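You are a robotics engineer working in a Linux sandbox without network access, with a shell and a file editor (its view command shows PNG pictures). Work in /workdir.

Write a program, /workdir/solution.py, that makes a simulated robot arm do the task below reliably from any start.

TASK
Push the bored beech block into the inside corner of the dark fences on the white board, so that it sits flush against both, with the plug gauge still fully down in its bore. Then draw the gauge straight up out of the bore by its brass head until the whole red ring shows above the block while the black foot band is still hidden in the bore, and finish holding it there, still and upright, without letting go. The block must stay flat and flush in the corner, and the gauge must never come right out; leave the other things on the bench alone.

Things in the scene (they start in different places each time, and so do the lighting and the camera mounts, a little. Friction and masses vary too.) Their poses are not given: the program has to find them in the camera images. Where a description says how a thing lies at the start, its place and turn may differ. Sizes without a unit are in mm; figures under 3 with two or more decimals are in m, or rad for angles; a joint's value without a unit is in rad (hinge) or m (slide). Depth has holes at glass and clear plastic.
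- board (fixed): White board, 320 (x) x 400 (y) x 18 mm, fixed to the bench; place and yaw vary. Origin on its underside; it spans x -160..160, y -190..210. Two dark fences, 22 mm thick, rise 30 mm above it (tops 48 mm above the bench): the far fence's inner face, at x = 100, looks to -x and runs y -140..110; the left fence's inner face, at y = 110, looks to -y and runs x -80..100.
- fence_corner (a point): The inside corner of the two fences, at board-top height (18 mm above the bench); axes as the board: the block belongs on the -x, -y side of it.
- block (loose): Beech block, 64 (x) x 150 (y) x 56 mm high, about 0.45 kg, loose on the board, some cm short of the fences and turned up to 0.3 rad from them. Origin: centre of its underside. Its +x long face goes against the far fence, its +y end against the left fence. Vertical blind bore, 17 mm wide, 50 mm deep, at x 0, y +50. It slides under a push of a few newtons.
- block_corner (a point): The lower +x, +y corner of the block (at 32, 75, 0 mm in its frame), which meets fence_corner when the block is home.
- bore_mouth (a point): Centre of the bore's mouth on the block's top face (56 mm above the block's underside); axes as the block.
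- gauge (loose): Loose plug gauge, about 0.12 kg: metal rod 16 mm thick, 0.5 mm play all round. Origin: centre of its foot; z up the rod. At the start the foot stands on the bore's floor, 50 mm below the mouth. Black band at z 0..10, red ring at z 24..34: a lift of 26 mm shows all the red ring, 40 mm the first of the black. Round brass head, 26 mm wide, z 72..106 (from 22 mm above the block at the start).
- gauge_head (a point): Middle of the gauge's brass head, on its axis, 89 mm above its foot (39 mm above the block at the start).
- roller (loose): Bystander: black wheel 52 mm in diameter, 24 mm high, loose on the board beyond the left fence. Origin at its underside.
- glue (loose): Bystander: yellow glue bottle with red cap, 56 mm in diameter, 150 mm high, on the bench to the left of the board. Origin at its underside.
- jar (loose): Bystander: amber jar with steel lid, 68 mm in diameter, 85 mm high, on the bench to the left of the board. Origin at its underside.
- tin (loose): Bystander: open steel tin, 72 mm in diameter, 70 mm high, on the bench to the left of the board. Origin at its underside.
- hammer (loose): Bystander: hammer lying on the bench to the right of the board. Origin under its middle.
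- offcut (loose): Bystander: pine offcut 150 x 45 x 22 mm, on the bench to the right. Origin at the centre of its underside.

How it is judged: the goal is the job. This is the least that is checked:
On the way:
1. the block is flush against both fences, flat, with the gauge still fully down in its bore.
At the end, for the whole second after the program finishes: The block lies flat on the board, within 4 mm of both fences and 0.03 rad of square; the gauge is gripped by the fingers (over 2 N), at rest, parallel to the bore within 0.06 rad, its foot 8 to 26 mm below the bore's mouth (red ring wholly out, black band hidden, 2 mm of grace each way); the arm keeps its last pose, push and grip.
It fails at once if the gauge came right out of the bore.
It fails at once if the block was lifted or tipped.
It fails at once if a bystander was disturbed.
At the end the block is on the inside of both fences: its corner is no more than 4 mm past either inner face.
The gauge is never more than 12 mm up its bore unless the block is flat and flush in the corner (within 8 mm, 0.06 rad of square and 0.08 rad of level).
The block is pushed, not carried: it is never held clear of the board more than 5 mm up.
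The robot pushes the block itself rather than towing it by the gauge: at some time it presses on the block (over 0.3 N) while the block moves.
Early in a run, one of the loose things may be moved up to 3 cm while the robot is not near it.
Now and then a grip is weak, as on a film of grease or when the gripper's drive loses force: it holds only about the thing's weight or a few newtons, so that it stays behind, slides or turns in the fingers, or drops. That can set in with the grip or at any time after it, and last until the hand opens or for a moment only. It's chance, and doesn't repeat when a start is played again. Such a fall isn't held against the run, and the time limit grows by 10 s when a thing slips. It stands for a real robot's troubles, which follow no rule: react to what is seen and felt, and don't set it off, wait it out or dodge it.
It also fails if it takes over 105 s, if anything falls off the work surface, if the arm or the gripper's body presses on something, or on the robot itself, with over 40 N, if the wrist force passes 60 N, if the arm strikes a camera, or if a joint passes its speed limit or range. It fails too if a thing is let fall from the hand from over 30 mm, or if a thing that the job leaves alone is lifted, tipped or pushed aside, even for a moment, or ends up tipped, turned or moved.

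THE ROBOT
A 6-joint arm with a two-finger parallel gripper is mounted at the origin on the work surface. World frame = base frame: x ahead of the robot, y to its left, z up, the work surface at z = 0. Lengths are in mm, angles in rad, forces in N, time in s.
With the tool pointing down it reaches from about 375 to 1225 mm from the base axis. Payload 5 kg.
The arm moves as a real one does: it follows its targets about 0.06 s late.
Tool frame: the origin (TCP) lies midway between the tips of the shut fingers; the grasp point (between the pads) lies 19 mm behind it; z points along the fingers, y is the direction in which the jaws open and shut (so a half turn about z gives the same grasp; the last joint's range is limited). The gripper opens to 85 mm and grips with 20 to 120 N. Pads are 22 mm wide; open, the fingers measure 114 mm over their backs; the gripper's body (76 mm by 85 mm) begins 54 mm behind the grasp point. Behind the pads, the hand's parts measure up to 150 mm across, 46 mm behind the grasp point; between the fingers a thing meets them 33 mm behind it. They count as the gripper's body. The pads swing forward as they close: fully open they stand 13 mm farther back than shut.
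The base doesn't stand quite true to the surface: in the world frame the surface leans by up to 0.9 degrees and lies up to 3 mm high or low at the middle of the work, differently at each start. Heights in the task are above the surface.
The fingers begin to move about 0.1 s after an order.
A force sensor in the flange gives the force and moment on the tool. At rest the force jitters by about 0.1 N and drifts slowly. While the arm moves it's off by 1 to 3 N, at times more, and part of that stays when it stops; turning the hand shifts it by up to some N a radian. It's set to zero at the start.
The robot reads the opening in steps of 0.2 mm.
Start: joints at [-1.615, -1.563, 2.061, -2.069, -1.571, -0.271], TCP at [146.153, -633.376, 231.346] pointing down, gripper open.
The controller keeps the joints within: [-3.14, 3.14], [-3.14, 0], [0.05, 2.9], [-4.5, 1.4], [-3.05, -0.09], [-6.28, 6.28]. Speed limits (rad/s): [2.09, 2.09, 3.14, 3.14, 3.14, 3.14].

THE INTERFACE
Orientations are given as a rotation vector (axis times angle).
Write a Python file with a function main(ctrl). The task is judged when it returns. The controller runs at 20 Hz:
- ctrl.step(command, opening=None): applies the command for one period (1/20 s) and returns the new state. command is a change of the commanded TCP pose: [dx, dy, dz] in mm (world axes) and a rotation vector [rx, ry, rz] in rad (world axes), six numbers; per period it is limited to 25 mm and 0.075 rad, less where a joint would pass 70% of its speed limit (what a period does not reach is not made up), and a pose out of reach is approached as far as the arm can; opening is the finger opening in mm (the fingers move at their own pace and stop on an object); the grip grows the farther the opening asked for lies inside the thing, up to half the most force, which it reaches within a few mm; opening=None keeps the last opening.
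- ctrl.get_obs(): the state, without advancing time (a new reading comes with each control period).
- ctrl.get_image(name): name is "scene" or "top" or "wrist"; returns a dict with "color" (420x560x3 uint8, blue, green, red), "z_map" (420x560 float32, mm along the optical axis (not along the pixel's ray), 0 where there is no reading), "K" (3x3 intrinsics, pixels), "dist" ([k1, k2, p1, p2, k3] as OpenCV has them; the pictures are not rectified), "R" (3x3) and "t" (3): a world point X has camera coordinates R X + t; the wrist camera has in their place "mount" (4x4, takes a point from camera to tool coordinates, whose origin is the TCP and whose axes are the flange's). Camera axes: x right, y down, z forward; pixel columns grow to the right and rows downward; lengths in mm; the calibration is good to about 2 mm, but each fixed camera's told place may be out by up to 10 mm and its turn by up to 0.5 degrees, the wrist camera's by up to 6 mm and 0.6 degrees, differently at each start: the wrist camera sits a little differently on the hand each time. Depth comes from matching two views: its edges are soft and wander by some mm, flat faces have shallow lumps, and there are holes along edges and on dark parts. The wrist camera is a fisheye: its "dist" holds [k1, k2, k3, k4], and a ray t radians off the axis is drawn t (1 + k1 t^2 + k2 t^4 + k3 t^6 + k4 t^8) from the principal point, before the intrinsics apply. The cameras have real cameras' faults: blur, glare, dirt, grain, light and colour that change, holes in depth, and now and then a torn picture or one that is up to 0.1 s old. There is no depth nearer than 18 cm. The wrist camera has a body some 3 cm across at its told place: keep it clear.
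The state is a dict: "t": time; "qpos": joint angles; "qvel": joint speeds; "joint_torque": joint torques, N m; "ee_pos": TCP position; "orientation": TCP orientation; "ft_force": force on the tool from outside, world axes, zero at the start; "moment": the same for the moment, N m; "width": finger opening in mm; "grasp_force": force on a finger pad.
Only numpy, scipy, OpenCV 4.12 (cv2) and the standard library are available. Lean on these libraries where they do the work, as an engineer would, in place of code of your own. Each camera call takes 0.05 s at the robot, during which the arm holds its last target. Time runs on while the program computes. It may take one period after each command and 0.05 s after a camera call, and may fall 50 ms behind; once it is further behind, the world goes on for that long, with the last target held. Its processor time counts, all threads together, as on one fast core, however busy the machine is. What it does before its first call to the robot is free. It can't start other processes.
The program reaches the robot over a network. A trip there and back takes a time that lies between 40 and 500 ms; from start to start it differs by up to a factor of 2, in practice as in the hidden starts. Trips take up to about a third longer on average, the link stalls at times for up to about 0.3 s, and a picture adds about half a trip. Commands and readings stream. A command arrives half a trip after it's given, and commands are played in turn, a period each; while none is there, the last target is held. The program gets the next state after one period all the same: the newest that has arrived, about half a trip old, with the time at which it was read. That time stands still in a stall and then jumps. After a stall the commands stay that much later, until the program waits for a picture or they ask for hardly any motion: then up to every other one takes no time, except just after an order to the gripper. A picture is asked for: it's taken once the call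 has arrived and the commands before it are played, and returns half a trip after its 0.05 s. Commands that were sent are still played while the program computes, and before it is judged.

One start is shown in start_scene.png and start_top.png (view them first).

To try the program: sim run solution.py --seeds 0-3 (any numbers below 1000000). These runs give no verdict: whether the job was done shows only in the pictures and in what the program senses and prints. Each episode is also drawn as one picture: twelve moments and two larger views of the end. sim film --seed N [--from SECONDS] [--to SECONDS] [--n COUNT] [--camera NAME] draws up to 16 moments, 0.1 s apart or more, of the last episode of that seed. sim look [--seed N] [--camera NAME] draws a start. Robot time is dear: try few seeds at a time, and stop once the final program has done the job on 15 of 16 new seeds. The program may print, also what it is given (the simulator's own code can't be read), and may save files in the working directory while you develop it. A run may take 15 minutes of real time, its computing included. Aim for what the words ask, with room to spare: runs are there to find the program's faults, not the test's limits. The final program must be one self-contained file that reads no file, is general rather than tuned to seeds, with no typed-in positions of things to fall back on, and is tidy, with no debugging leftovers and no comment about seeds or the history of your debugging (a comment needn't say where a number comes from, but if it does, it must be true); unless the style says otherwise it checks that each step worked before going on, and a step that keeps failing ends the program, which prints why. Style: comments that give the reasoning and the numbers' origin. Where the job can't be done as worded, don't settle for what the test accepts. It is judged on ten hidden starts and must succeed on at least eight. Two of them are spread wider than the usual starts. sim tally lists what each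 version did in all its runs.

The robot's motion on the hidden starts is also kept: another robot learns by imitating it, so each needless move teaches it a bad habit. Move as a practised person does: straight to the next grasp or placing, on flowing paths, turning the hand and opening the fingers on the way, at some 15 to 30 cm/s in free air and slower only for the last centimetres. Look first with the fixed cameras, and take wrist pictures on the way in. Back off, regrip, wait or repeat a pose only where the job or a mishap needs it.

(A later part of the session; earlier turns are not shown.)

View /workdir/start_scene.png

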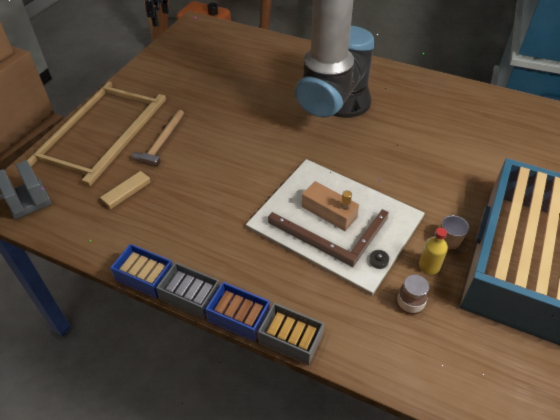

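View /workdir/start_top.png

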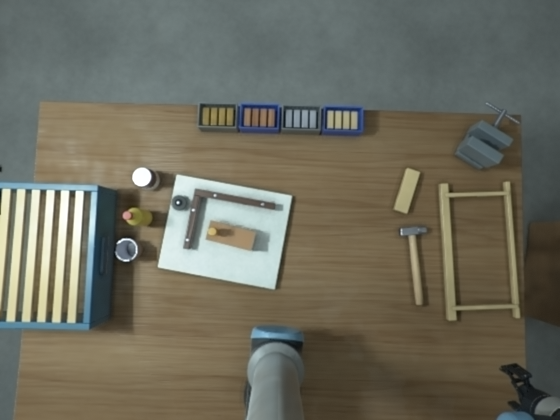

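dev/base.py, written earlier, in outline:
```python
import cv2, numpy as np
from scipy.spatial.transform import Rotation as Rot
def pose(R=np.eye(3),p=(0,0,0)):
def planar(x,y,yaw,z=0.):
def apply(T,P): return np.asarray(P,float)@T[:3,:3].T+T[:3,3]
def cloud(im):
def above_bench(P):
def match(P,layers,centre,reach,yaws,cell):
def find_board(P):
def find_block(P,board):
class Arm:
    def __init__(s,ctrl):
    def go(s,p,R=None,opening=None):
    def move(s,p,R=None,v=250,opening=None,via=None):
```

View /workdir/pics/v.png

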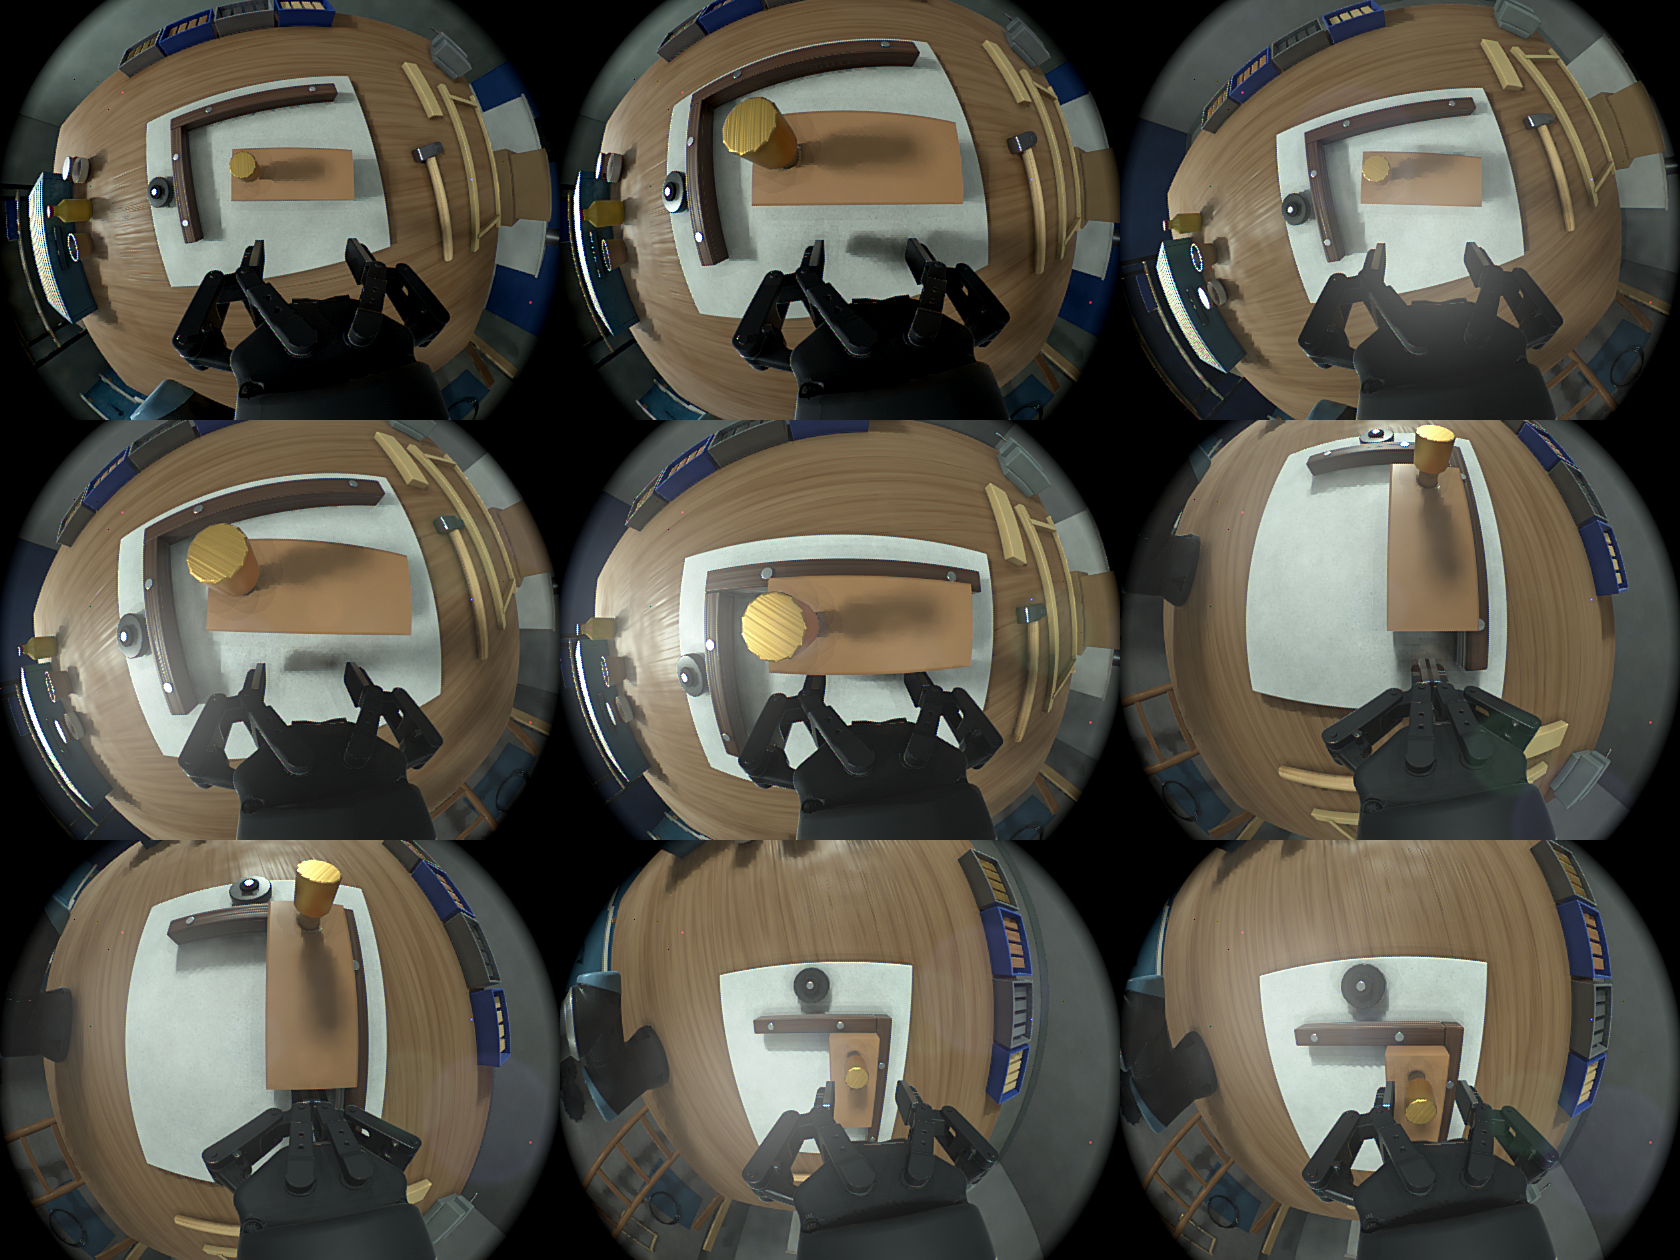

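```bash
cd /workdir; cat > dev/v3.py <<'E'
import sys;sys.path.insert(0,'dev')
from base import *
import pickle,glob
ims=[]
def proj(im,Pt):
    P=apply(np.linalg.inv(im['mount']),Pt)
    return cv2.fisheye.projectPoints(P[:,None],np.zeros(3),np.zeros(3),im['K'],im['dist'])[0][:,0]
for f in sorted(glob.glob('data/e_*.pkl')):
    D=pickle.load(open(f,'rb'))
    for tag,n,im,o,o0,p,r in D['pics']:
        if tag in('hover','pre1','around','pre2'):
            print(im['mount'][:3,3])
            S=7;c=cv2.resize(((im['color'][220:290,235:375]/255.)**.7*255).astype(np.uint8),None,fx=S,fy=S,interpolation=cv2.INTER_CUBIC)
            h=o['width']/2; b=13*((h-5)**2-25)/(37.5**2-25)
            for s in(-1,1):
                Q=np.array([[x,s*(h+y),-b-z] for x in(11,-11) for y in(0,7) for z in (0,37)])
                for u in proj(im,Q): cv2.circle(c,tuple(np.int32((u-[235,220]+.5)*S)),2,(0,0,255),-1)
            ims.append(c)
cv2.imwrite('pics/v.png',np.vstack([np.hstack(ims[i:i+2]) for i in range(0,len(ims),2)]))
E
python3 dev/v3.py
```

View /workdir/pics/v.png

```text
[  84.33110028  -19.04804947 -141.51163537]
[  84.33110028  -19.04804947 -141.51163537]
[  84.33038175  -19.05701555 -141.50648342]
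[  84.33038175  -19.05701555 -141.50648342]
[  84.33038175  -19.05701555 -141.50648342]
[  84.33038175  -19.05701555 -141.50648342]
```

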